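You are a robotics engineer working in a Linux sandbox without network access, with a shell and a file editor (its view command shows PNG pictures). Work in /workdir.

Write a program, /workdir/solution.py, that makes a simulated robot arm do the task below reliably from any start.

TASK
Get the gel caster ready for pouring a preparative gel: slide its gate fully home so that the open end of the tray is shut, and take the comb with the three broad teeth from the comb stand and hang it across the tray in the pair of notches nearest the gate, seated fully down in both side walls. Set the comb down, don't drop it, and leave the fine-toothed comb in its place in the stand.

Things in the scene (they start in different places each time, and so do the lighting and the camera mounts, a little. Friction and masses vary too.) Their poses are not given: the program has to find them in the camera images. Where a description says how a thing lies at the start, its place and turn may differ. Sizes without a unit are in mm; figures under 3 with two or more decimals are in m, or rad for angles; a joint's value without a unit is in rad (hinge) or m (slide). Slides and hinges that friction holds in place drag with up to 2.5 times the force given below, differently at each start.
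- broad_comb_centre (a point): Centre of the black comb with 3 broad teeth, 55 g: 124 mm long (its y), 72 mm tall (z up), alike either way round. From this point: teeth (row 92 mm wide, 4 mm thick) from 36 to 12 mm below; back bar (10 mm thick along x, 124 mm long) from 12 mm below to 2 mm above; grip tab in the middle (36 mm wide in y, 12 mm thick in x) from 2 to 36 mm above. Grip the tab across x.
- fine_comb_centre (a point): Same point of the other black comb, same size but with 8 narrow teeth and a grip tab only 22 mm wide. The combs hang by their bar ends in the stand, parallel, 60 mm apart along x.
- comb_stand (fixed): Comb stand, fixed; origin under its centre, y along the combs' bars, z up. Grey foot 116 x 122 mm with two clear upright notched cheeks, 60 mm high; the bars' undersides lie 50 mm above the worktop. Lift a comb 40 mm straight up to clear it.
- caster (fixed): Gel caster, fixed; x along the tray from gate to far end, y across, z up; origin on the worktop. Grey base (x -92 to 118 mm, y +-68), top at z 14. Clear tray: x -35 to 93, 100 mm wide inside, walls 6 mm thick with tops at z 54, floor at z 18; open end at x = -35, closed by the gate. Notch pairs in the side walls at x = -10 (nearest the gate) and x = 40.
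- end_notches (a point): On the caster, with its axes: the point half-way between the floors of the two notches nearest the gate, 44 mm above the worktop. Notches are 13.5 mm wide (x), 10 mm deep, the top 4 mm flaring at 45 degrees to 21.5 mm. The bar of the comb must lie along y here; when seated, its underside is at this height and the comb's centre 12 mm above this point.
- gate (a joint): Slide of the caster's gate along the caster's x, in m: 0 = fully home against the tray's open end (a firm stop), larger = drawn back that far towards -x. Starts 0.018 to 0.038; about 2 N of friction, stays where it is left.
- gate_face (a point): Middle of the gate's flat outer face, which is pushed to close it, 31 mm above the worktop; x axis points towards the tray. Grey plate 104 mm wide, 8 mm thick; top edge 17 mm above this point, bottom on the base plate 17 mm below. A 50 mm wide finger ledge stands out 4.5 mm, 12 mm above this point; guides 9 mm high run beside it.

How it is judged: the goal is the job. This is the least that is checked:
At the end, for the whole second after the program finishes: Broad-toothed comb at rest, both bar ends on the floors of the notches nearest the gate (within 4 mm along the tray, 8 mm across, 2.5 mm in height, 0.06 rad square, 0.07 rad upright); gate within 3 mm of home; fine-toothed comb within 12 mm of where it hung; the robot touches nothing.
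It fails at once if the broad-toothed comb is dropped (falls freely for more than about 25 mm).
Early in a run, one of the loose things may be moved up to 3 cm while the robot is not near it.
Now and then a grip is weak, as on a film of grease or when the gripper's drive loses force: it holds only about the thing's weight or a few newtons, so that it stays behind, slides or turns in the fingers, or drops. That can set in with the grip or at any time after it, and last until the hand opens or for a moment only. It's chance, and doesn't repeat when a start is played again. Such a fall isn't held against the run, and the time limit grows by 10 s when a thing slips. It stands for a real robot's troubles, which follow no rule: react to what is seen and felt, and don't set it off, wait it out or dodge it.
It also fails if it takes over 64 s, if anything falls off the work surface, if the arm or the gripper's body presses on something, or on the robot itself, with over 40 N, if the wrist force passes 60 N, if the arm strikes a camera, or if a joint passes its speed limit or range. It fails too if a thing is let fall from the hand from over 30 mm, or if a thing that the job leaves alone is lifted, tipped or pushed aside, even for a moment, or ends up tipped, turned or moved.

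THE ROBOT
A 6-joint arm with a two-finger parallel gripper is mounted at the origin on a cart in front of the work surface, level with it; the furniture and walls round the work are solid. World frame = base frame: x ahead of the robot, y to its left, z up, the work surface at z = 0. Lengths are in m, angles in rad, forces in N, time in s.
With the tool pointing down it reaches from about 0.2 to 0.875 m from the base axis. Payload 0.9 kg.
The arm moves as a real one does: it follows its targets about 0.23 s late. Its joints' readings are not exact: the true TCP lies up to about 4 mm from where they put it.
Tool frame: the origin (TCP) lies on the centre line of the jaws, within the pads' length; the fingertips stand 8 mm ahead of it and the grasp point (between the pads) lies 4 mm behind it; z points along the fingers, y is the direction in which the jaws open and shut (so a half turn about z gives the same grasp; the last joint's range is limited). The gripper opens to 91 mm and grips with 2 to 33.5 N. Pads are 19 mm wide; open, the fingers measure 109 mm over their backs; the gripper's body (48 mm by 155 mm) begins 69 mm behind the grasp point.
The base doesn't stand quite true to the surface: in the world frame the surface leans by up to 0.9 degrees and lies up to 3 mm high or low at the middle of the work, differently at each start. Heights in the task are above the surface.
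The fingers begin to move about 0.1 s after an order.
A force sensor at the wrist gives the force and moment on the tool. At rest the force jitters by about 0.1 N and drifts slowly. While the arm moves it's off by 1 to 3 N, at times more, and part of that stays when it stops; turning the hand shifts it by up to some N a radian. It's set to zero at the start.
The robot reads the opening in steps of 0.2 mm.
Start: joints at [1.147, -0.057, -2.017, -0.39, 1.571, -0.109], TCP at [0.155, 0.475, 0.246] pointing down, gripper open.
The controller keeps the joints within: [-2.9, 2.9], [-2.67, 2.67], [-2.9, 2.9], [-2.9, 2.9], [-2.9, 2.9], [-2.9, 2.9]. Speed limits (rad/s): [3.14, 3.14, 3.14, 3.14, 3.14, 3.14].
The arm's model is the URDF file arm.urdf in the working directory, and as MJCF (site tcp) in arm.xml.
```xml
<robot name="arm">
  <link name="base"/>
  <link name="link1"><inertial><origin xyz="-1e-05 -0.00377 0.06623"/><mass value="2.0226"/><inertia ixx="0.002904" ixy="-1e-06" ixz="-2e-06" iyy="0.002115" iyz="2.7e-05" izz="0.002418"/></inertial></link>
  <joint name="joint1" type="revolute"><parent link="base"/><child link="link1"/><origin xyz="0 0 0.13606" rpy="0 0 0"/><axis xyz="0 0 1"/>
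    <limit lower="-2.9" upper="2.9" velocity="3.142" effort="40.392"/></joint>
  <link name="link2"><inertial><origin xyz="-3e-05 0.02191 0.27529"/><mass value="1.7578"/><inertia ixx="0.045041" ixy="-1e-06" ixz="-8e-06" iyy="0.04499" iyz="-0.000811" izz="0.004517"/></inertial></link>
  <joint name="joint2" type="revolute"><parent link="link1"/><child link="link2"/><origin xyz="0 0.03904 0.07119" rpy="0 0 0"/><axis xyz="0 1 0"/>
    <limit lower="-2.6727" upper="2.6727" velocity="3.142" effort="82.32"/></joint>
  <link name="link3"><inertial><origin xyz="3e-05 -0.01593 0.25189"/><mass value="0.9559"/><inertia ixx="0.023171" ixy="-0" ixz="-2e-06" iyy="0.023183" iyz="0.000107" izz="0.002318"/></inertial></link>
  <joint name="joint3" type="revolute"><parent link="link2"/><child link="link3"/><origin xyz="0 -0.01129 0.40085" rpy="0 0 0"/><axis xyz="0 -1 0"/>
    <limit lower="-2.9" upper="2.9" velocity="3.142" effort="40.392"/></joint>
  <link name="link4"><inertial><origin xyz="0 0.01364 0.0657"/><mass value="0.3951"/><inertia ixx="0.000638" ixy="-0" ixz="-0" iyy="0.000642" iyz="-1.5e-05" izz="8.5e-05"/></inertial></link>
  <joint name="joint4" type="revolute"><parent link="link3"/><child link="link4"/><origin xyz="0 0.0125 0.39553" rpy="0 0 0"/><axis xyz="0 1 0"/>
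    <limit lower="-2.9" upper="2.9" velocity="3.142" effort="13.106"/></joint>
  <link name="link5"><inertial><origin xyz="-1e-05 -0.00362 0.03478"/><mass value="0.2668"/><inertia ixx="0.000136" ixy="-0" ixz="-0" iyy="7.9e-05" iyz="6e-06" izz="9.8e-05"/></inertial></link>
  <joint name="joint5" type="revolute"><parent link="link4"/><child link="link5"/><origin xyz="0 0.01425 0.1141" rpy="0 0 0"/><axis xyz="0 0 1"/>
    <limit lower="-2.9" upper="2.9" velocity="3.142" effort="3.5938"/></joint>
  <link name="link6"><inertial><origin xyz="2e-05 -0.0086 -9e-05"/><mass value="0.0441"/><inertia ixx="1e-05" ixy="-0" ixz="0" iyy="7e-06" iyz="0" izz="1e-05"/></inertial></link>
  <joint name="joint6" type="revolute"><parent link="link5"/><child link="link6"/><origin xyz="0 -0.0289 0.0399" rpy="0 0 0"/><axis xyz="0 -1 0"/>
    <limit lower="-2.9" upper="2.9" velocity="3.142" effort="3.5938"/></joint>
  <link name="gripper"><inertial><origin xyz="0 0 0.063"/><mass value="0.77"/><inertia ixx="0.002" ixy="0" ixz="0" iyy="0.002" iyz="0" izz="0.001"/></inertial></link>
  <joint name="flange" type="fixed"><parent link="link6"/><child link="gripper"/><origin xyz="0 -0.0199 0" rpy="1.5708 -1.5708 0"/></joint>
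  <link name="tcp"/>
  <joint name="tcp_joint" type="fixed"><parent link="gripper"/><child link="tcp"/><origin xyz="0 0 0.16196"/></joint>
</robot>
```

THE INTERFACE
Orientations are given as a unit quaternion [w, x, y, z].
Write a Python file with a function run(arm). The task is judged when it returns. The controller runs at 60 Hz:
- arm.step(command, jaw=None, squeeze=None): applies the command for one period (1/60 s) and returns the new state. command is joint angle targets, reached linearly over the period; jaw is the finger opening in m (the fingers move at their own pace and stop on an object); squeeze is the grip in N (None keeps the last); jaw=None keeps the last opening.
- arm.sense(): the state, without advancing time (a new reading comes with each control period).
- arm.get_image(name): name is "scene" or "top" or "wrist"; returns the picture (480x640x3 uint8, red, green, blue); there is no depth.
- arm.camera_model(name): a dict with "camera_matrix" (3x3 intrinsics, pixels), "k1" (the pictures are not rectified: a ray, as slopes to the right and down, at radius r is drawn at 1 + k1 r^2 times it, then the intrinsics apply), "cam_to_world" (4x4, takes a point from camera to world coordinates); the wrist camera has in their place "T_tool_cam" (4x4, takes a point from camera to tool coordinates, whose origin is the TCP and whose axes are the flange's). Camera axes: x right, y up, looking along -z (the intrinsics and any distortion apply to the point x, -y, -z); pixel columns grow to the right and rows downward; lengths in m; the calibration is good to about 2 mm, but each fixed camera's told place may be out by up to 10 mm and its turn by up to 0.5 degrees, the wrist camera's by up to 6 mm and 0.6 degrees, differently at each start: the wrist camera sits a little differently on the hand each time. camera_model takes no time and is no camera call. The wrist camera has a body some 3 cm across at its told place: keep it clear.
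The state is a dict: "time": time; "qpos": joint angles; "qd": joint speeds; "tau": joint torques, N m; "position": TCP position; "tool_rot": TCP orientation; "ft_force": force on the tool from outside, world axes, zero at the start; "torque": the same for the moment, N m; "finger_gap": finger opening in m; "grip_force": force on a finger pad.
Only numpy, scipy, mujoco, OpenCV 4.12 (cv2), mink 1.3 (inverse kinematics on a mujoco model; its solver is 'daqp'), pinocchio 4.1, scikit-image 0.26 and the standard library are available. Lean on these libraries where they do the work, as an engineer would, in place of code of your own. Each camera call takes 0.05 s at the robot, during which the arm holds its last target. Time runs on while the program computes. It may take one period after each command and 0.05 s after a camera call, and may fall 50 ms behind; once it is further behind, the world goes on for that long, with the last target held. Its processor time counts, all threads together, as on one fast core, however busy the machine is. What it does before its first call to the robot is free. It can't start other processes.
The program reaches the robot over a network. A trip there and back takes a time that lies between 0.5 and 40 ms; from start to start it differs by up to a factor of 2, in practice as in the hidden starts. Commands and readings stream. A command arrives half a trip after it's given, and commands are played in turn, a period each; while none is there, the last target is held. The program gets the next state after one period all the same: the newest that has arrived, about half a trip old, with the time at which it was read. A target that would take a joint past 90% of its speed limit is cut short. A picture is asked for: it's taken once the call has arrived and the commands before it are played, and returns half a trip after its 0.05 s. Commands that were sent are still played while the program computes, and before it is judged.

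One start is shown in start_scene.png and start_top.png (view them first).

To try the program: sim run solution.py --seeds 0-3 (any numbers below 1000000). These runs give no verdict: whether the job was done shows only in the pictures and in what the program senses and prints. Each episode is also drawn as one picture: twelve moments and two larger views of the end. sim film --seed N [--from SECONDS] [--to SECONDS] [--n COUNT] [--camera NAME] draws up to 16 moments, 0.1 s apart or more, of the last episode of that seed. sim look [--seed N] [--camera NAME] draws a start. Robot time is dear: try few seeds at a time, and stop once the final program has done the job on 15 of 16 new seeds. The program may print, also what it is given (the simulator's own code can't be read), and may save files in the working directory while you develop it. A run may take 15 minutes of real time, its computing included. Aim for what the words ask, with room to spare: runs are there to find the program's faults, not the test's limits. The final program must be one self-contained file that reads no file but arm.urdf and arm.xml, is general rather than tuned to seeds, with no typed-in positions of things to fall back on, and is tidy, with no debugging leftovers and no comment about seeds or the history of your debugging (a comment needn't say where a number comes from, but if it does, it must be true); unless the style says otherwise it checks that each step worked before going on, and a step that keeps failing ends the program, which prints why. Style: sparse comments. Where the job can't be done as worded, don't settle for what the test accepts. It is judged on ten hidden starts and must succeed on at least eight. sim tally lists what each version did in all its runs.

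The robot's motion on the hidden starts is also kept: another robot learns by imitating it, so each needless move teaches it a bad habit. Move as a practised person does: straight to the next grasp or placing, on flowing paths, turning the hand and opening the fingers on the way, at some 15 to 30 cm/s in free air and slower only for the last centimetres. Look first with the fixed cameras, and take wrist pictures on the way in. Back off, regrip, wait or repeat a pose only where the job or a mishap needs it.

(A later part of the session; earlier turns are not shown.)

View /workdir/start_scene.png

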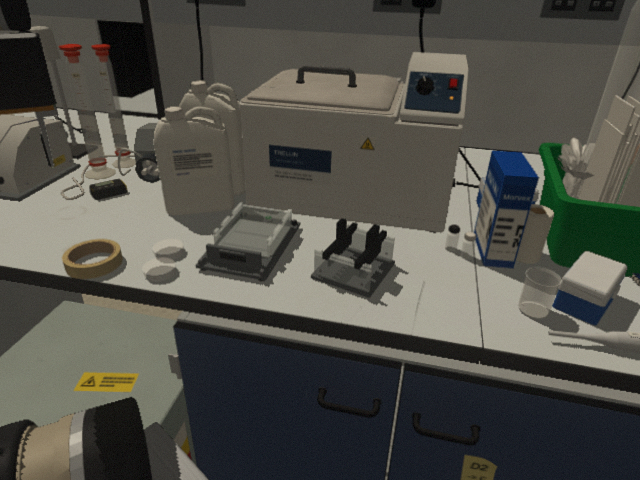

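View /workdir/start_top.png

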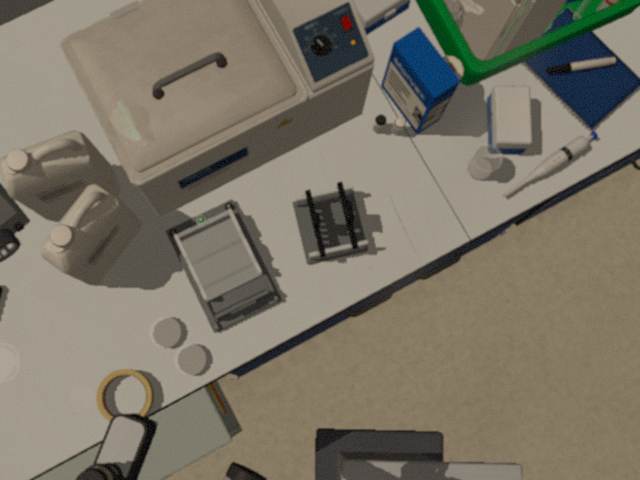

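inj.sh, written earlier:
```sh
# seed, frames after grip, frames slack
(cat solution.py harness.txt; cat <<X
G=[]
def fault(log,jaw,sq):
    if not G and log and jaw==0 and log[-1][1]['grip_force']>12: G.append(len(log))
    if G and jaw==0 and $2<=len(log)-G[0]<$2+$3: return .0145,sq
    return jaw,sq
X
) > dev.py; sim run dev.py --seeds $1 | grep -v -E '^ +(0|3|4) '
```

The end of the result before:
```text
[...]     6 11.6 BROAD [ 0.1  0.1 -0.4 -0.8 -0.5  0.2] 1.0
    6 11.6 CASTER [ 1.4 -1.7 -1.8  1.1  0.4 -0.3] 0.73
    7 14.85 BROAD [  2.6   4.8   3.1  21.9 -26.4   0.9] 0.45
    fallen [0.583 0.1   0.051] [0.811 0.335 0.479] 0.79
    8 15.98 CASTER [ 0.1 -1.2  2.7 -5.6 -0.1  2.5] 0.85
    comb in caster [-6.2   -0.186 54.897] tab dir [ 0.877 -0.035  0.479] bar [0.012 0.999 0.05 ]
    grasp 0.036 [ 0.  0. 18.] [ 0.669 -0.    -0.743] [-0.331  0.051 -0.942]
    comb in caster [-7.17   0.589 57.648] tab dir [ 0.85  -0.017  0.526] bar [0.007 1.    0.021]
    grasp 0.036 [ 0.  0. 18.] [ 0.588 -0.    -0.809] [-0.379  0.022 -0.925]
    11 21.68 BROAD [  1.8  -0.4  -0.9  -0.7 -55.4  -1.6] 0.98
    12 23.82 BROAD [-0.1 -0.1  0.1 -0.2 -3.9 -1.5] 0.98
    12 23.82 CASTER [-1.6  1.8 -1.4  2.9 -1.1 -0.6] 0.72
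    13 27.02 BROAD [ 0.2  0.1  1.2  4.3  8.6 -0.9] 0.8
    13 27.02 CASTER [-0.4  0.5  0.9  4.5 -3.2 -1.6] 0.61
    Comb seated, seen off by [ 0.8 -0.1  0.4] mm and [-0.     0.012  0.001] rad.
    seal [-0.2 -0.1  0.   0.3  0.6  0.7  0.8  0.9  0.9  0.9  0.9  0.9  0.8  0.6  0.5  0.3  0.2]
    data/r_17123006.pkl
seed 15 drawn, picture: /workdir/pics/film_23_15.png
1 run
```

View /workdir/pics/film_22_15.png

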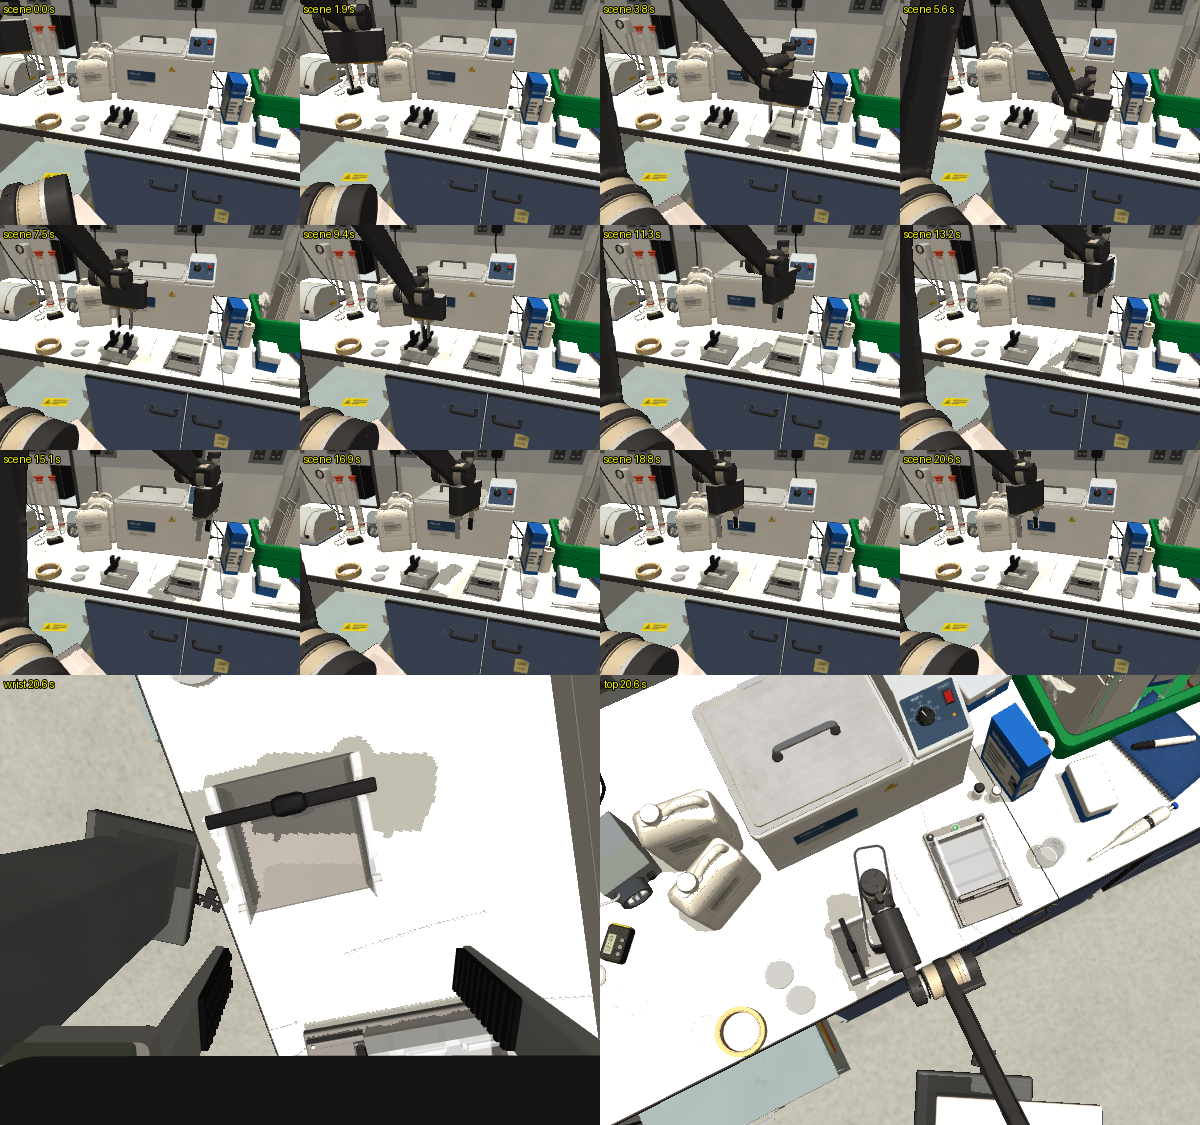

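```bash
cd /workdir; sed -i '/^from pathlib/d' solution.py; sh inj.sh 14 20 3; cat solution.py | head -330
```

```bash
cd /workdir; tail -n +331 solution.py; awk 'length>120{print FILENAME":"FNR}' solution.py
```

```text
seed 14: ran (18.11 s, 0.55 s of it while the program computed)
  peaks (forces smoothed over 0.04 s; joint_speed as a share of its limit): {'wrist_N': 22.14, 'joint_speed': 0.4}
  printed:
    Gate on its stop, +0.2 mm from where the camera put the stop.
    5 8.57 BROAD [ 0.2  0.7  0.2  6.5 -1.  -0.7] 0.72
    Mishap: the grip was giving way, so the comb was put back.
    6 10.65 BROAD [ 2.5  1.6 -1.1  1.1  0.5 -3.1] 0.94
    6 10.65 CASTER [ 0.3 -1.1  1.4  7.2 -3.4 -4.6] 0.72
    7 12.68 BROAD [ 0.1 -0.1  0.2  2.5 -1.5 -0.2] 0.98
    8 14.11 BROAD [ 0.1 -0.1 -0.4  1.3 -1.4  0. ] 0.97
    8 14.11 CASTER [-0.2  0.4 -1.3 -8.8  1.3  4. ] 0.73
    9 16.66 BROAD [ 0.6  0.3 -1.1 -3.2  9.2 -0.4] 0.97
    9 16.66 CASTER [ 0.4 -0.1 -1.1 -2.6  3.4  0.7] 0.71
    Comb seated, seen off by [-0.   0.2  0. ] mm and [-0.001  0.006 -0.001] rad.
    seal [ 0.2  0.2  0.3  0.4  0.5  0.7  0.7  0.6  0.1 -0.6 -0.8 -0.9 -0.8 -0.8 -0.6 -0.3 -0.1]
    data/r_17635453.pkl
seed 14 drawn, picture: /workdir/pics/film_24_14.png
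1 run
"""Shut the gel caster's gate, then move the broad comb from its stand into the end notches."""
from collections import deque
from itertools import product

import cv2
import mink
import mujoco
import numpy as np
from numpy.linalg import inv, norm
from scipy.interpolate import CubicHermiteSpline, PchipInterpolator
from scipy.optimize import differential_evolution
from scipy.spatial.transform import Rotation
from skimage.feature import peak_local_max

MM = 1e-3
DT = 1 / 60
LAG = 0.23
PICTURE_AGE = 0.06
TURN_RATES = np.array([1.2, 0.55, 0.55])
ACCELERATION = 0.6
SQUEEZE = 18
GATE_HOME = -53  # mm, TCP along the caster when the fingers' edges hold the gate on its stop
ATTEMPTS = 4


class Failure(Exception):
    """The job cannot go on."""


class Mishap(Exception):
    """A step went wrong and may be tried again."""


def pose(position=(0, 0, 0), rotvec=(0, 0, 0)):
    T = np.eye(4)
    T[:3, :3] = cv2.Rodrigues(np.array(rotvec, float))[0]
    T[:3, 3] = position
    return T


def apply(T, points):
    return np.asarray(points) @ T[:3, :3].T + T[:3, 3]


def offset(reference, T):
    """Position and rotation vector of T in the reference frame."""
    D = np.linalg.solve(reference, T)
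    return np.r_[D[:3, 3], Rotation.from_matrix(D[:3, :3]).as_rotvec()]


def unit(v):
    return v / (norm(v, axis=-1, keepdims=True) + 1e-12)


class Shape:
    """Dark boxes (x0, x1, y0, y1, z0, z1, edge radius) and lines (from, to, brighter side), in mm."""

    def __init__(self, boxes=(), lines=(), spacing=3):
        self.boxes = np.reshape([b[:6] for b in boxes], (-1, 3, 2)) * MM
        self.corners = np.array([list(product(*box)) for box in self.boxes])
        rims, marks = [], []
        for box in boxes if spacing else ():
            span, radius = np.reshape(box[:6], (3, 2)), box[6]
            for k, i, j in product(range(3), (-1, 1), (-1, 1)):
                along, u, v = np.roll(np.eye(3), -k, axis=0) * [[1], [i], [j]]
                half = np.ptp(span, axis=1) / 2 - radius
                middle = span.mean(1) + (u + v) * half
                for p in self.spread(middle - along * half, middle + along * half, spacing):
                    rims.append([p, along, u, v, [radius * MM] * 3])
        for a, b, bright in np.array(lines, float):
            marks += [[p, unit(b - a), bright] for p in self.spread(a, b, spacing)]
        self.rims = np.reshape(rims, (-1, 5, 3))
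        self.marks = np.reshape(marks, (-1, 3, 3))

    @staticmethod
    def spread(a, b, spacing):
        length = norm(b - a)
        n = round(max(2, min(length, 8), length / spacing))
        return (a + np.outer((np.arange(n) + 0.5) / n, b - a)) * MM

    def covers(self, eye, points, depth=np.inf):
        """Which rays from the eye through the points meet a box, within depth times their length."""
        rays = (points - eye + 1e-12).T[:, None]
        a, b = (self.boxes.T - eye[:, None])[..., None] / rays
        enter, leave = np.minimum(a, b).max(0), np.maximum(a, b).min(0)
        return ((enter < leave) & (leave > 0) & (enter < depth)).any(0)

    def distance(self, points):
        """Least distance from any of the points to the boxes."""
        points = points[:, None]
        return norm(points - np.clip(points, self.boxes[..., 0], self.boxes[..., 1]), axis=2).min()

    def edges(self, eye):
        """Rows of (point, tangent, brighter side) that show from the eye."""
        p, along, u, v, _ = self.rims.transpose(1, 0, 2)
        sight = unit(eye - p)
        grazing = (sight * u).sum(1) * (sight * v).sum(1) < 0
        # Foreshortened edges are thinned, so that each edge counts by its length in the picture.
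        kept = (np.arange(len(p)) * 0.618 % 1) ** 2 < 1 - (sight * along).sum(1) ** 2
        p, along, u, v, radius = self.rims[grazing & kept].transpose(1, 0, 2)
        out = unit(np.cross(along, eye - p))
        out *= np.sign((out * (u + v)).sum(1, keepdims=True))
        p = p + radius * out
        outline = np.stack([p, along, out], 1)[~self.covers(eye, p + out * (0.5 * MM + radius / 2))]
        return np.concatenate([outline, self.marks])


def comb_shape(teeth, gap, tab):
    pitch = (92 + gap) / teeth
    starts = -46 + pitch * np.arange(teeth)
    return Shape([(-5, 5, -62, 62, -12, 2, 1.5), (-6, 6, -tab / 2, tab / 2, -1, 36, 3)]
                 + [(-2, 2, y, y + pitch - gap, -36, -12, 0) for y in starts])


def caster_shape():
    lines = [((x, -46, 18), (x, 46, 18), (side, 0, 0))
             for x, side in ((-35, 1), (-13, -1), (-7, 1), (37, -1), (43, 1), (88, -1))]
    for s in (-1, 1):
        lines.append(((-33, 50 * s, 18), (85, 50 * s, 18), (0, -s, 0)))
        for (a, b), (y, side) in product(((-34, -22), (2, 28), (52, 90)), ((50, s), (56, -s))):
            lines.append(((a, y * s, 54), (b, y * s, 54), (0, side, 0)))
    return Shape([(-92, 118, -68, 68, 4, 14, 1)], lines, spacing=4)


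def finger_boxes(gap, half_width, inner, outer, z0, z1):
    g = gap / MM / 2
    return [(-half_width, half_width, *sorted((s * (g + inner), s * (g + outer))), z0, z1, 0) for s in (-1, 1)]


def hand_shape(gap):
    return Shape(finger_boxes(gap, 10.5, -0.5, 8, -70, 8) + [(-26, 26, -80, 80, -110, -66, 0)], spacing=None)


def hand_points(gap):
    """Points that fill the fingers, the gripper's body and the camera."""
    boxes = (finger_boxes(gap, 9.5, 0, 6, -20, 8) + finger_boxes(gap, 10, 0, 10, -73, -20)
             + [(-28, 28, -82, 82, -160, -69, 0), (45, 88, -45, 0, -160, -120, 0)])
    return MM * np.vstack([list(product(*np.linspace(b[0:6:2], b[1:6:2], 6).T)) for b in boxes])


BROAD, FINE, CASTER = comb_shape(3, 10, 36), comb_shape(8, 4, 22), caster_shape()
BAR = Shape([(-5, 5, -62, 62, -12, 2, 1.5)])
FULL_STAND = Shape([(-58, 58, -61, 61, 0, 8, 1)] + [
    (x - t, x + t, -w, w, z0, z1, 1)
    for x, (t, w, z0, z1) in product((-30, 30), ((2, 46, 26, 50), (5, 62, 50, 64), (6, 14, 64, 98)))])
SHUT_GATE = Shape([(-48, -34, -53, 53, 14, 49, 0)], spacing=None)
SHUT_SEAL = Shape(lines=[((-36.5, -48, 48), (-36.5, 48, 48), (-1, 0, 0))], spacing=1)
CASTER_BULK = Shape([(-92, 118, -68, 68, 0, 18, 0), (-35, 93, 50, 56, 0, 54, 0), (-35, 93, -56, -50, 0, 54, 0),
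                     (87, 93, -56, 56, 0, 54, 0), (-48, -35, -52, 52, 0, 48, 0),
                     (-900, 900, -900, 900, -900, 0, 0)], spacing=None)
STAND_BULK = Shape([(-60, 60, -63, 63, 0, 8, 0), (-56, 56, 47, 59, 0, 60, 0), (-56, 56, -59, -47, 0, 60, 0)],
                   spacing=None)


class View:
    def __init__(self, image, model, camera, hiders=(), tool=None):
        self.camera, self.hiders, self.tool = camera, hiders, tool
        self.K, self.k1 = np.asarray(model["camera_matrix"]), model["k1"]
        grey = cv2.cvtColor(image, cv2.COLOR_RGB2GRAY).astype(np.float32)
        self.grey = cv2.GaussianBlur(grey, (0, 0), 0.7)
        self.slope = edge_directions(grey, 1.3, 0.02)

    def project(self, points):
        c = (points - self.camera[:3, 3]) @ self.camera[:3, :3]
        ray = c[..., :2] / c[..., 2:] * (-1, 1)
        ray *= 1 + self.k1 * np.minimum((ray ** 2).sum(-1, keepdims=True), 1.5)
        return ray * np.diag(self.K)[:2] + self.K[:2, 2]

    def pixel_size(self, point):
        return (self.camera[:3, 3] - point) @ self.camera[:3, 2] / self.K[0, 0]

    def outline(self, shape, T, hiders=()):
        """Visible edge points of a shape, their pixels and image normals towards the brighter side."""
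        eye = self.camera[:3, 3]
        p, along, bright = shape.edges(apply(inv(T), eye)).transpose(1, 0, 2)
        uv, ahead, aside = self.project(apply(T, [p, p + MM * along, p + MM * bright]))
        normal = unit(ahead - uv)[:, ::-1] * (1, -1)
        normal *= np.sign((normal * (aside - uv)).sum(1, keepdims=True))
        keep = ((uv > 4) & (uv < np.array(self.grey.shape[::-1]) - 5)).all(1)
        for other, where in [*self.hiders, *hiders]:
            back = inv(where)
            keep &= ~other.covers(apply(back, eye), apply(back @ T, p))
        return p[keep], uv[keep], normal[keep]

    def agreement(self, uv, normal):
        gx, gy = (sample(g, uv) for g in self.slope)
        return gx * normal[:, 0] + gy * normal[:, 1]

    def match(self, shape, T, hiders=()):
        _, uv, normal = self.outline(shape, T, hiders)
        _, once = np.unique(uv // 5, axis=0, return_index=True)
        return self.agreement(uv[None, once], normal[once]).mean() if len(uv) >= 20 else 0.0

    def search(self, shape, guesses, reach, hiders=()):
        """Best of the guessed poses, each slid across the line of sight by up to reach."""
        best, found = -np.inf, guesses[0]
        for T in guesses:
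            p, uv, normal = self.outline(shape, T, hiders)
            if len(p) < 20:
                continue
            scale = self.pixel_size(apply(T, p.mean(0)))
            n = int(reach / scale / 2)
            shifts = 2 * np.mgrid[-n:n + 1, -n:n + 1].reshape(2, -1).T.astype(np.float32)
            thin = slice(None, None, 1 + len(p) // 200)
            scores = self.agreement(uv[thin].astype(np.float32) + shifts[:, None], normal[thin]).mean(1)
            if scores.max() > best:
                best = scores.max()
                found = pose(self.camera[:3, :2] @ (shifts[scores.argmax()] * (scale, -scale))) @ T
        return found

    def snap(self, uv, normal, reach):
        """Distance to the nearest clear dark-to-bright step along each normal, and how clear it is (0 to 1)."""
        steps = np.arange(-reach - 2, reach + 3)
        line = uv[:, None] + steps[:, None] * normal[:, None]
        tangent = normal[:, None, ::-1] * (1, -1)
        profile = np.mean([sample(self.grey, line + k * tangent) for k in (-1.5, 0, 1.5)], 0)
        rise = profile[:, 2:] - profile[:, :-2]
        left, mid, right = rise[:, :-2], rise[:, 1:-1], rise[:, 2:]
        contrast = np.maximum(mid - 0.7, 0) / (profile[:, 2:-2] + 10) * ((mid >= left) & (mid > right))
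        clarity = contrast / (contrast + 0.02)
        k = (clarity * np.exp(-0.5 * (steps[2:-2] / reach) ** 2)).argmax(1)
        at = np.arange(len(uv)), k
        fraction = 0.5 * (right[at] - left[at]) / np.maximum(2 * mid[at] - left[at] - right[at], 1e-3)
        return k - reach + np.clip(fraction, -0.5, 0.5), clarity[at]


def fit(views, shape, T, prior, sigma, hiders=()):
    """Pull the pose onto the pictures' edges; also gives the share of the outline that was found."""
    x, support = offset(prior, T), 0.0
    for reach in (6, 4, 3, 2, 2):
        nudged = [prior @ pose(y[:3], y[3:]) for y in x + 1e-5 * np.eye(6)]
        rows = []
        for view in views:
            p, uv, normal = view.outline(shape, T, hiders)
            if len(p) >= 20:
                moved = view.project(np.array([apply(N, p) for N in nudged])) - uv
                rows.append(((moved * normal).sum(2) / 1e-5, *view.snap(uv, normal, reach)))
        if not rows:
            return T, 0.0
        J, miss, clarity = map(np.hstack, zip(*rows))
        step = np.zeros(6)
        for width in (reach / 2, reach / 3, reach / 4):
            JW = J * clarity / (1 + ((miss - step @ J) / width) ** 2) / 4
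            step = np.linalg.solve(JW @ J.T + np.diag(sigma ** -2), JW @ miss - x / sigma ** 2)
        x = x + step
        T = prior @ pose(x[:3], x[3:])
        support = np.mean((clarity > 0.15) & (np.abs(miss - step @ J) < 1.2))
    return T, support


def sample(image, uv):
    return cv2.remap(image, uv.astype(np.float32), None, cv2.INTER_LINEAR)


def edge_directions(grey, blur, faint):
    """Brightness gradient, scaled to about unit length wherever there is a clear edge."""
    log = np.log(cv2.GaussianBlur(grey, (0, 0), blur) + 10)
    gx, gy = (cv2.Sobel(log, -1, i, 1 - i, scale=1 / 8) for i in (1, 0))
    size = cv2.magnitude(gx, gy) + faint
    return gx / size, gy / size


def at(x, y, z, yaw=0):
    return pose(np.array([x, y, z]) * MM, (0, 0, yaw))


def turned(T, most, step):
    return [T @ at(0, 0, 0, yaw) for yaw in np.arange(-most, most + step / 2, step)]


def levelled(T):
    return pose(T[:3, 3], (0, 0, np.arctan2(-T[0, 1], T[1, 1])))


def spread(x, y, z, *angles):
    return np.array([x * MM, y * MM, z * MM, *angles])


DOWN = pose(rotvec=(np.pi, 0, 0))
HALF_TURN = at(0, 0, 0, np.pi)
FLIPS = np.eye(4), HALF_TURN
SEAT = at(-10, 0, 56)
LEANING = pose((0.004, 0, 0), (0, 0.9, 0))
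LOOSE = spread(8, 8, 8, 0.15, 0.15, 0.15)


def scan(view, patches, height, sweep, faint, count=4):
    """Likeliest places in reach for a ground plan of patches (x0, x1, y0, y1, brightness step)."""
    cell, n = 0.004, 36
    xs, ys, yaws = np.arange(0.15, 0.88, cell), np.arange(-0.5, 0.75, cell), np.arange(0, sweep, np.pi / 45)
    ground = np.stack(np.broadcast_arrays(xs, ys[:, None], height), -1)
    gx, gy = edge_directions(sample(view.grey, view.project(ground)), 0.7, faint)
    field = -cv2.Sobel(gx, -1, 1, 0) - cv2.Sobel(gy, -1, 0, 1)
    u, v = np.meshgrid(*[np.arange(-n, n + 1)] * 2)
    scores = []
    for yaw in yaws:
        x, y = u * np.cos(yaw) + v * np.sin(yaw), v * np.cos(yaw) - u * np.sin(yaw)
        plan = 0
        for *bounds, step in patches:
            x0, x1, y0, y1 = np.array(bounds) * MM / cell
            plan += step * np.clip(np.minimum.reduce([x - x0, x1 - x, y - y0, y1 - y]) + 0.5, 0, 1)
        scores.append(cv2.filter2D(field, -1, plan.astype(np.float32)))
    scores = np.array(scores)
    peaks = peak_local_max(scores.max(0), min_distance=3, threshold_rel=0.6, num_peaks=count)
    return [pose((xs[i], ys[j], 0), (0, 0, yaws[scores[:, j, i].argmax()])) for j, i in peaks]


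def survey(top, scene):
    """Rough poses of the caster and of the stand, the stand's +x side being the likelier for the broad comb."""

    def best(name, shape, guesses):
        fits = [fit([top], shape, top.search(shape, [T], 0.01), T, spread(20, 20, 2, 0.005, 0.005, 0.2)) for T in guesses]
        fits = [(T, support) for T, support in fits if support > 0.4]
        if not fits:
            raise Failure(f"the top camera does not show the {name}")
        return max(fits, key=lambda fit: fit[1] + scene.match(shape, scene.search(shape, [fit[0]], 0.025)))[0]

    plan = [(-92, 118, -68, 68, -1), (-35, 88, -54, 54, 1)]
    caster = best("caster", CASTER, scan(top, plan, 0.016, 2 * np.pi, 0.02))
    plan = [(-58, 58, -61, 61, -0.5), (-36, -24, -62, 62, -1), (24, 36, -62, 62, -1)]
    stand = best("comb stand", FULL_STAND, scan(top, plan, 0.055, np.pi, 0.1))

    def likeness(T):
        slots = (BROAD, T @ at(30, 0, 62)), (FINE, T @ at(-30, 0, 62))
        return sum(view.match(shape, view.search(shape, [slot], 0.02))
                   for view, (shape, slot) in product((top, scene), slots))

    return levelled(caster), levelled(max((stand, stand @ HALF_TURN), key=likeness))
```

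```text
def tab_match(view, shape, T):
    """How well the picture bears out the shoulders of a comb's tab."""
    p, uv, normal = view.outline(shape, T)
    shoulder = (np.abs(np.abs(p[:, 1]) - 0.014) < 0.005) & (p[:, 2] > 0)
    return view.agreement(uv[None, shoulder], normal[shoulder]).mean() if shoulder.any() else 0.0


class Silhouettes:
    """A shrunken picture in which to compare the broad comb's silhouette with the dark patches."""

    def __init__(self, view, near, hiders):
        self.view, self.shrink = view, max(1, round(0.002 / view.pixel_size(near)))
        small = cv2.resize(view.grey, None, fx=1 / self.shrink, fy=1 / self.shrink, interpolation=cv2.INTER_AREA)
        self.dark = -np.log(small + 10)
        boxes = np.vstack([self.corners(*hider) for hider in [*view.hiders, *hiders]])
        self.hidden = cv2.dilate(self.paint(small.shape, boxes), None) > 0
        self.dark[self.hidden] = np.median(self.dark)

    def corners(self, shape, T):
        return (self.view.project(apply(T, shape.corners)) + 0.5) / self.shrink

    @staticmethod
    def paint(size, boxes):
        canvas = np.zeros(size, np.uint8)
        for box in np.int32(boxes):
            cv2.fillConvexPoly(canvas, cv2.convexHull(box), 1)
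        return canvas

    def covered(self, T):
        return self.paint(self.dark.shape, self.corners(BROAD, T)).view(bool)

    def slide(self, T):
        """Score and pose of the best match of this attitude anywhere in the picture."""
        pixels, view = self.corners(BROAD, T), self.view
        origin = pixels.min((0, 1)) - 5
        body = np.float32(self.paint(np.int32(np.ptp(pixels, (0, 1)) + 11)[::-1], pixels - origin))
        around = cv2.dilate(body, None, iterations=4)
        kernel = body - around * body.sum() / around.sum()
        _, score, _, place = cv2.minMaxLoc(cv2.matchTemplate(self.dark, kernel / norm(kernel), cv2.TM_CCORR))
        shift = (place - origin) * self.shrink * view.pixel_size(T[:3, 3])
        return score, pose(view.camera[:3, :2] @ (shift * (1, -1))) @ T


def find_fallen(views, near, fine, gate):
    """Pose of the broad comb in any attitude, and how well the pictures bear it out (up to 1)."""

    def posed(x):
        return pose(x[:3], (0, 0, x[3])) @ pose(rotvec=(x[4], 0, 0)) @ pose(rotvec=(0, x[5], 0))

    def cost(x):
        T = posed(x)
        sunk = max(0, -0.006 - apply(T, BROAD.corners)[..., 2].min())
        return 1e5 * sunk - sum(vote[picture.covered(T)].sum() for picture, vote in zip(pictures, votes))

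    def rating(T):
        return np.mean([view.match(BROAD, T, [fine]) for view in views])

    near, eye = np.array([*near, 0.045]), views[0].camera[:3, 3]
    pictures = [Silhouettes(view, near, [fine, gate]) for view in views]
    attitudes = product(np.arange(0, np.pi, 0.15), (-0.4, 0, 0.4), np.linspace(-1.6, 1.6, 7))
    matches = sorted(((*pictures[0].slide(posed([*near, *a])), a) for a in attitudes), key=lambda m: -m[0])
    _, first, (yaw, _, _) = matches[0]
    black = np.median(pictures[0].dark[pictures[0].covered(first)])
    votes = [np.clip((picture.dark - black + 0.45) / 0.2, -1, 1) * ~picture.hidden for picture in pictures]
    rng, found = np.random.default_rng(0), []
    for roll in np.radians(range(-120, 181, 60)):
        heights = rng.uniform(0.005, 0.075, (40, 1))
        places = eye + (first[:3, 3] - eye) * (heights - eye[2]) / (first[2, 3] - eye[2])
        start = np.c_[places + rng.normal(0, 0.005, (40, 3)), rng.normal((yaw, 0, roll), (0.1, 0.25, 0.4), (40, 3))]
        bounds = np.c_[start.min(0) - 0.01, start.max(0) + 0.01]
        T = posed(differential_evolution(cost, bounds, init=start, maxiter=30, polish=False, seed=rng).x)
        found.append(fit(views, BROAD, T, T, LOOSE, [fine])[0])
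    best = max(found, key=rating)
    return best, rating(best)


class Robot:
    """Smooth Cartesian paths that can be changed on the move, and pictures with their poses."""

    def __init__(self, arm):
        self.joints = mink.Configuration(mujoco.MjModel.from_xml_path("arm.xml"))
        self.task = mink.FrameTask("tcp", "site", position_cost=1.0, orientation_cost=0.3)
        self.limits = [mink.ConfigurationLimit(self.joints.model)]
        self.arm = arm
        self.history = deque([arm.sense()], maxlen=12)
        self.joints.update(self.state["qpos"])
        self.mount = np.asarray(arm.camera_model("wrist")["T_tool_cam"])
        self.jaw, self.holding = self.gap, None
        self.halt()

    @property
    def state(self):
        return self.history[-1]

    @property
    def tool(self):
        return self.pose_in(self.state)

    @property
    def gap(self):
        return self.state["finger_gap"]

    @staticmethod
    def pose_in(state):
        return pose(state["position"], Rotation.from_quat(state["tool_rot"], scalar_first=True).as_rotvec())

    @staticmethod
    def coordinates(T):
        """Position, yaw, pitch and roll, with the yaw on the branch that the last joint can reach."""
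        yaw, pitch, roll = Rotation.from_matrix((T @ DOWN)[:3, :3]).as_euler("ZYX")
        bearing = np.arctan2(T[1, 3], T[0, 3])
        return np.r_[T[:3, 3], bearing + (yaw - bearing + np.pi) % (2 * np.pi) - np.pi, pitch, roll]

    @staticmethod
    def pose_at(x):
        return pose(x[:3], Rotation.from_euler("ZYX", x[3:]).as_rotvec()) @ DOWN

    def force(self, readings=2):
        return np.mean([s["ft_force"] for s in list(self.history)[-readings:]], 0)

    def halt(self, relief=(0, 0, 0)):
        here = pose(relief) @ self.tool
        self.target, self.velocity = self.coordinates(here), np.zeros(6)
        self.plan((here, 1))

    def solve(self, joints, T, rounds):
        self.task.set_target(mink.SE3.from_matrix(T))
        for _ in range(rounds):
            joints.integrate_inplace(mink.solve_ik(joints, [self.task], DT, "daqp", 1e-6, limits=self.limits), DT)

    def can_reach(self, T):
        """Whether the pose is in range without folding the wrist back towards the forearm."""
        joints = mink.Configuration(self.joints.model, self.joints.q)
        for x in np.linspace(self.target, self.coordinates(T), 8):
            self.solve(joints, self.pose_at(x), 2)
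        return norm(self.task.compute_error(joints)) < MM and abs(joints.q[3]) < 2.45 and abs(joints.q[5]) < 2.8

    def plan(self, *legs):
        """Set a path through the legs' (tool pose, mean speed) that carries on from the present motion."""
        points, times = [self.target], [0]
        for T, speed in legs:
            points.append(self.coordinates(T))
            change = points[-1] - points[-2]
            duration = max(norm(change[:3]) / speed, norm(change[3:] / TURN_RATES), 0.1)
            if len(times) == 1:
                duration += norm(change[:3] / duration - self.velocity[:3]) / ACCELERATION / 2
            times.append(times[-1] + duration)
        slopes = PchipInterpolator(times, points)(times, 1)
        slopes[0], slopes[-1] = self.velocity, 0
        self.path, self.clock = CubicHermiteSpline(times, points, slopes), 0

    def step(self):
        self.clock += DT
        t = min(self.clock, self.path.x[-1])
        self.target, self.velocity = self.path(t), self.path(t, 1)
        self.solve(self.joints, self.pose_at(self.target), 2)
        self.history.append(self.arm.step(self.joints.q, self.jaw, SQUEEZE))

    def follow(self, until=lambda: False, leg=None, linger=LAG):
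        """Run to linger seconds past the end of a leg (the last by default); True if until came first."""
        end = self.path.x[-1 if leg is None else leg + 1] + linger
        while self.clock < end:
            self.step()
            if self.holding and self.gap < self.holding - 0.004:
                raise Mishap("the comb slipped out of the fingers")
            if until():
                return True
            if norm(self.force()) > 30:
                self.halt()
                raise Failure("the hand ran into something")
        return False

    def look(self, name="wrist"):
        image, model = self.arm.get_image(name), self.arm.camera_model(name)
        before, after = self.state, self.arm.sense()
        self.history.append(after)
        if name != "wrist":
            return View(image, model, np.asarray(model["cam_to_world"]))
        back = offset(self.tool, self.pose_in(before)) * PICTURE_AGE / max(after["time"] - before["time"], 0.05)
        tool = self.tool @ pose(back[:3], back[3:])
        return View(image, model, tool @ self.mount, [(hand_shape(self.gap), tool)], tool)

    def calibrate_camera(self):
        """Correct the wrist camera's mount from where it shows the black finger pads."""
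        view = self.look()
        view.hiders = []
        pads = Shape(finger_boxes(self.gap, 8.7, 0.2, 2.5, -36.3, 5.5), spacing=1)
        guess = view.search(pads, [view.tool], 0.009)
        seen, support = fit([view], pads, guess, view.tool, spread(4, 4, 4, 0.006, 0.006, 0.006))
        if support < 0.35:
            raise Failure("the wrist camera does not show the finger pads")
        self.mount = inv(seen) @ view.camera


class Job:
    def __init__(self, arm):
        self.robot = Robot(arm)
        self.robot.calibrate_camera()
        self.caster, self.stand = survey(self.robot.look("top"), self.robot.look("scene"))
        self.comb = self.fine = None
        self.grip = None  # the tool in the comb's frame, as grasped
        self.held = None  # the comb in the tool's frame, as last seen
        self.rest = None  # the comb's goal in the seat's frame
        self.way_out = []

    def locate_caster(self, view, reach, turn, hiders=()):
        guess = view.search(CASTER, turned(self.caster, turn, 0.02), reach * MM, hiders)
        sigma = spread(reach, reach, 4, 0.008, 0.008, 0.05)
        caster, support = fit([view], CASTER, guess, self.caster, sigma, hiders)
        if support > 0.45:
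            self.caster = caster
        return support > 0.45

    def push_gate(self):
        """Push the gate's face with the fingers' edges, one on each side of the ledge."""
        robot, rough = self.robot, self.caster

        def spot(x, z):
            return levelled(self.caster @ at(x, 0, z)) @ DOWN

        robot.jaw = 0.068
        robot.plan(*self.way_out, (spot(-108, 130), 0.22), (spot(-106, 80), 0.09))
        robot.follow(leg=len(self.way_out))
        self.way_out = []
        if not self.locate_caster(robot.look(), 28, 0.04):
            raise Mishap("the wrist camera does not show the caster")
        self.stand = pose(self.caster[:3, 3] - rough[:3, 3]) @ self.stand
        robot.plan((spot(-104, 52), 0.13), (spot(-95, 34), 0.08), (spot(GATE_HOME - 4, 34), 0.055),
                   (spot(GATE_HOME + 8, 34), 0.01))
        robot.follow(leg=0)
        free, along = robot.force(12), self.caster[:3, 0]
        stopped = robot.follow(lambda: (free - robot.force()) @ along > 10)
        short = GATE_HOME - offset(self.caster, robot.tool)[0] / MM
        robot.halt(relief=-2 * MM * along)
        self.way_out = [(robot.tool @ at(-8, 0, -12), 0.08), (robot.tool @ at(-10, 0, -71), 0.2)]
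        if not stopped or abs(short) > 3:
            raise Mishap(f"the push ended {short:.1f} mm short of the gate's home")
        print(f"Gate on its stop, {short:+.1f} mm from where the camera put the stop.")

    def shut_gate(self):
        for _ in range(ATTEMPTS):
            try:
                return self.push_gate()
            except Mishap as mishap:
                print(f"Mishap: {mishap}.")
        raise Failure("the gate does not go home")

    def find_combs(self):
        """Tell the combs apart with the wrist camera on the way in to the stand."""
        robot = self.robot
        slots = [self.stand @ at(x, 0, 62) for x in (30, -30)]
        grasp = slots[0] @ self.upright_grip(slots[0])
        robot.plan(*self.way_out, (grasp @ at(-25, 0, -75), 0.2), (grasp @ at(-5, 0, -48), 0.07))
        self.way_out = []
        robot.follow(leg=1)
        robot.jaw = 0.036
        robot.follow(leg=2)
        sigma = spread(15, 15, 3, 0.015, 0.03, 0.1)
        for _ in range(ATTEMPTS):
            view = robot.look()
            bars = [view.search(BAR, turned(slot, 0.06, 0.03), 0.022) for slot in slots]
            broad, fine = ([fit([view], shape, bar, slot, sigma) for bar, slot in zip(bars, slots)]
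                           for shape in (BROAD, FINE))
            first, second = (tab_match(view, BROAD, b) - tab_match(view, FINE, f) for (b, _), (f, _) in zip(broad, fine))
            side = int(second > first)
            if broad[side][1] > 0.55 and abs(first - second) > 0.35:
                self.comb, self.fine = broad[side][0], fine[1 - side][0]
                self.stand[:2, 3] = (self.comb + self.fine)[:2, 3] / 2
                return
            robot.plan((grasp @ at(-40, 0, -75), 0.1))
            robot.follow()
        raise Failure("the wrist camera cannot tell the combs apart")

    def upright_grip(self, comb):
        """The tool in the comb's frame, straight down on the tab with the lesser turn of the hand."""
        grips = [at(0, 0, 14, yaw) @ DOWN for yaw in (-np.pi / 2, np.pi / 2)]
        return min(grips, key=lambda grip: self.turn_between(self.robot.tool, comb @ grip))

    def turn_between(self, a, b):
        return abs(self.robot.coordinates(b)[3] - self.robot.coordinates(a)[3])

    def on_caster(self, rest):
        # The arm gives outwards as it bears down, so the aim is a little short.
        return levelled(self.caster @ SEAT) @ at(-0.7, 0, 0) @ rest

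    def has_room(self, hand, tool):
        """Whether the hand can come in to this pose without touching the fixtures or the fine comb."""
        things = (CASTER_BULK, self.caster, 0.002), (STAND_BULK, self.stand, 0.002), (FINE, self.fine, 0.006)
        return all(shape.distance(apply(inv(where) @ tool @ at(0, 0, -back), hand)) > margin
                   for back, (shape, where, margin) in product((0, 15, 40), things))

    def fallen_grasp(self):
        """A grip across the tab's faces or edges, swung so that the hand has room both here and at the notches.

        Failing one that sets the comb upright, it is left leaning in the notches for a second grasp.
        """
        if self.comb[2, 2] < -0.6:
            raise Failure("the comb has fallen upside down, with its tab out of reach")
        robot, options = self.robot, []
        hands = {width: hand_points(width + 0.018) for width in (0.012, 0.036)}
        rests = [(flip, 0) for flip in FLIPS]
        if norm(offset(self.caster @ SEAT, self.comb)[:3]) > 0.015:
            rests += [(LEANING @ flip, 200) for flip in FLIPS]
        for quarter, swing, (rest, penalty) in product(range(4), np.radians(range(-90, 91, 6)), rests):
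            aim = at(0, 0, 0, quarter * np.pi / 2) @ DOWN @ pose(rotvec=(0, swing, 0))
            here, there = self.comb @ aim, self.on_caster(rest) @ aim
            lean = np.degrees(np.arccos(min(1, -here[2, 2], -there[2, 2])))
            # Leaning far out over the bench could put the wrist into whatever stands behind the caster.
            outwards = max(-tool[:3, 2] @ self.caster[:3, 0] for tool in (here, there))
            if lean < 52 and outwards < 0.42:
                width = 0.012 if quarter % 2 else 0.036
                turn = self.turn_between(robot.tool, here) + self.turn_between(here, there)
                options += [(penalty + lean + 3 * (turn + back) + height + width / MM,
                             at(0, 0, height) @ aim @ at(0, 0, -back), width, rest)
                            for height, back in product((18, 25), (0, 2, 4, 6, 8))]
        for _, grip, width, rest in sorted(options, key=lambda option: option[0]):
            tools = self.comb @ grip, self.on_caster(rest) @ grip
            if all(self.has_room(hands[width], tool) for tool in tools) and all(map(robot.can_reach, tools)):
                return grip, width, rest
        raise Failure("the comb lies where the hand has no safe grasp on its tab")

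    def pick(self):
        robot = self.robot
        if self.comb[2, 2] > np.cos(0.12):
            self.comb = levelled(self.comb)
            grip, width = self.upright_grip(self.comb), 0.012
            self.rest = min(FLIPS, key=lambda flip: self.turn_between(self.comb @ grip, self.on_caster(flip) @ grip))
            robot.jaw = 0.036
        else:
            views = [robot.look()]
            grip, width, _ = self.fallen_grasp()
            robot.jaw = width + 0.018
            robot.plan((at(0, 0, 70) @ self.comb @ grip @ at(0, 0, -55), 0.15))
            robot.follow(linger=0.4)
            views.append(robot.look())
            self.comb, _ = fit(views, BROAD, views[1].search(BROAD, [self.comb], 0.004), self.comb, LOOSE,
                               [(FINE, self.fine)])
            if np.mean([view.match(BROAD, self.comb, [(FINE, self.fine)]) for view in views]) < 0.55:
                raise Mishap("a closer look does not bear out the fallen comb's pose")
            grip, width, self.rest = self.fallen_grasp()
            robot.jaw = width + 0.018
        grasp, free = self.comb @ grip, robot.force(12)
        robot.plan((grasp @ at(0, 0, -40), 0.12), (grasp, 0.08))
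        if robot.follow(lambda: norm(robot.force() - free) > 10, linger=0.12):
            robot.halt(relief=(0, 0, 0.003))
            raise Mishap("the fingers met something on the way to the tab")
        robot.jaw = 0
        gripped = robot.follow(lambda: robot.state["grip_force"] > 0.7 * SQUEEZE, linger=1)
        if not gripped or abs(robot.gap - width) > 0.003:
            raise Mishap("the fingers have no firm hold of the tab")
        self.grip, self.held, robot.holding = grip, inv(grip), robot.gap

    def locate_held(self, view):
        """Update the comb's pose in the fingers, where it can only slide and turn between the pads."""
        prior, across = view.tool @ self.held, np.abs(self.held[1, :3])
        sigma = np.r_[0.003 - 0.0025 * across, 0.005 + 0.025 * across]
        for swings in ([0], np.linspace(-0.5, 0.5, 11)):
            guesses = [at(0, 0, -slide) @ view.tool @ pose(rotvec=(0, swing, 0)) @ self.held
                       for slide, swing in product(range(0, 28, 4), swings)]
            guess = max(guesses, key=lambda T: view.match(BROAD, T))
            if view.match(BROAD, guess) < view.match(BROAD, prior) + 0.15:
                guess = prior
            comb, support = fit([view], BROAD, guess, guess, sigma)
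            if support > 0.65:
                break
        if support > 0.45:
            self.held = inv(view.tool) @ comb
        return offset(prior, view.tool @ self.held)

    def holding_at(self, comb, height):
        return at(0, 0, height) @ comb @ inv(self.held)

    def lower(self, comb):
        """Bring the comb down to this pose until it bears; returns how many mm above it that was."""
        robot = self.robot
        # A slide seen in the fingers may be overrated, so the search for contact goes on to the full depth.
        slid = max(0, (self.holding_at(comb, 0) - comb @ self.grip)[2, 3] / MM)
        robot.plan(*[(self.holding_at(comb, height), speed)
                     for height, speed in ((42, 0.11), (12, 0.08), (2, 0.035), (-5 - slid, 0.011))])
        robot.follow(leg=0, linger=0.15)
        free = robot.force(6)
        robot.follow(lambda: (robot.force(3) - free)[2] > 4)
        robot.halt()
        return (robot.tool - self.holding_at(comb, 0))[2, 3] / MM

    def carry(self):
        """Lift the comb and take it over the notches, high enough to pass the other comb."""
        robot = self.robot
        seat = self.on_caster(self.rest)
        rise = (seat - self.comb)[2, 3] / MM + 86
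        raised, arrived = self.holding_at(self.comb, rise), self.holding_at(seat, 98)
        bend = robot.pose_at(0.92 * robot.coordinates(raised) + 0.08 * robot.coordinates(arrived))
        robot.plan((at(0, 0, -35) @ raised, 0.14), (bend, 0.17), (arrived, 0.2), (self.holding_at(seat, 50), 0.09))
        robot.follow(leg=0, linger=0.2)
        slip = self.locate_held(robot.look())
        if norm(slip[:3]) > 0.006 or norm(slip[3:]) > 0.25 or robot.state["grip_force"] < 0.4 * SQUEEZE:
            self.lower(self.comb)
            raise Mishap("the grip was giving way, so the comb was put back")
        robot.follow(leg=2, linger=0.35)

    def set_down(self):
        robot = self.robot
        for _ in range(ATTEMPTS):
            view = robot.look()
            self.locate_held(view)
            self.locate_caster(view, 5, 0.02, [(BROAD, view.tool @ self.held), (SHUT_GATE, self.caster)])
            seat = self.on_caster(self.rest)
            if self.lower(seat) < 3:
                return
            self.locate_held(robot.look())
            height = offset(seat, robot.tool @ self.held)[2] / MM
            if height < 5:
                return
            print(f"Mishap: the comb caught {height:.0f} mm above its seat.")
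            robot.plan((self.holding_at(seat, 50), 0.1))
            robot.follow()
        raise Failure("the comb does not go into the notches")

    def let_go(self):
        """Open the fingers and draw back to where the wrist camera shows what was held."""
        robot = self.robot
        robot.jaw, robot.holding = max(robot.holding or robot.gap, 0.012) + 0.02, None
        robot.plan((robot.tool, 0.15))
        robot.follow(lambda: robot.gap > robot.jaw - 0.014, linger=0.6)
        clear = robot.tool @ at(0, 0, -35)
        above = levelled(at(0, 0, max(10, 140 - clear[2, 3] / MM)) @ clear @ DOWN) @ DOWN
        robot.plan((clear, 0.12), (above, 0.12))
        robot.follow()

    def find_comb_again(self):
        """Look for the comb in its seat and where it last was, then from higher up for wherever it fell."""
        robot, hiders = self.robot, [(FINE, self.fine)]
        view, sigma = robot.look(), spread(8, 8, 5, 0.05, 0.05, 0.05)
        for place in (self.caster @ SEAT, self.comb):
            if norm((place - view.tool)[:2, 3]) < 0.07:
                comb, support = fit([view], BROAD, view.search(BROAD, [place], 0.006, hiders), place, sigma, hiders)
                if support > 0.7 and tab_match(view, BROAD, comb) > 0.55:
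                    self.comb = comb
                    return view
        robot.jaw = 0.09
        places = [self.stand, self.caster, view.tool]
        for _ in range(ATTEMPTS):
            near = places.pop()[:2, 3]
            robot.plan((robot.pose_at([*near, 0.205, robot.target[3], 0, 0]) @ at(-35, 20, 0), 0.15))
            robot.follow(linger=0.4)
            earlier, view = view, robot.look()
            comb, rating = find_fallen([view, earlier], near, (FINE, self.fine), (SHUT_GATE, self.caster))
            if rating > 0.66:
                self.comb = comb
                return view
            if rating > 0.3 and norm(comb[:2, 3] - near) > 0.01:
                places.append(comb)
            if not places:
                break
        raise Failure("the broad comb is not to be seen")

    def seat_comb(self):
        """Move the comb until a picture shows it seated; returns that picture."""
        for _ in range(ATTEMPTS):
            try:
                self.pick()
                self.carry()
                self.set_down()
            except Mishap as mishap:
                print(f"Mishap: {mishap}.")
            self.let_go()
            view = self.find_comb_again()
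            self.locate_caster(view, 3, 0, [(BROAD, self.comb), (SHUT_GATE, self.caster)])
            error = min((offset(self.caster @ SEAT, self.comb @ flip) for flip in FLIPS), key=norm)
            if (np.abs(error) < spread(3.5, 6, 4, 0.05, 0.07, 0.05)).all():
                print(f"Comb seated, seen off by {(error[:3] / MM).round(1)} mm and {error[3:].round(3)} rad.")
                return view
        raise Failure("the comb is still not seated")

    def gate_looks_shut(self, view):
        return max(view.match(SHUT_SEAL, self.caster @ at(x, 0, 0)) for x in np.linspace(-2, 2, 9)) > 0.3


def run(arm):
    cv2.setNumThreads(1)
    try:
        job = Job(arm)
        job.shut_gate()
        job.find_combs()
        if not job.gate_looks_shut(job.seat_comb()):
            print("Mishap: the gate no longer looks shut.")
            job.shut_gate()
            job.robot.plan(*job.way_out)
            job.robot.follow()
    except Failure as failure:
        print(f"Stopped: {failure}.")
solution.py:312
solution.py:594
```

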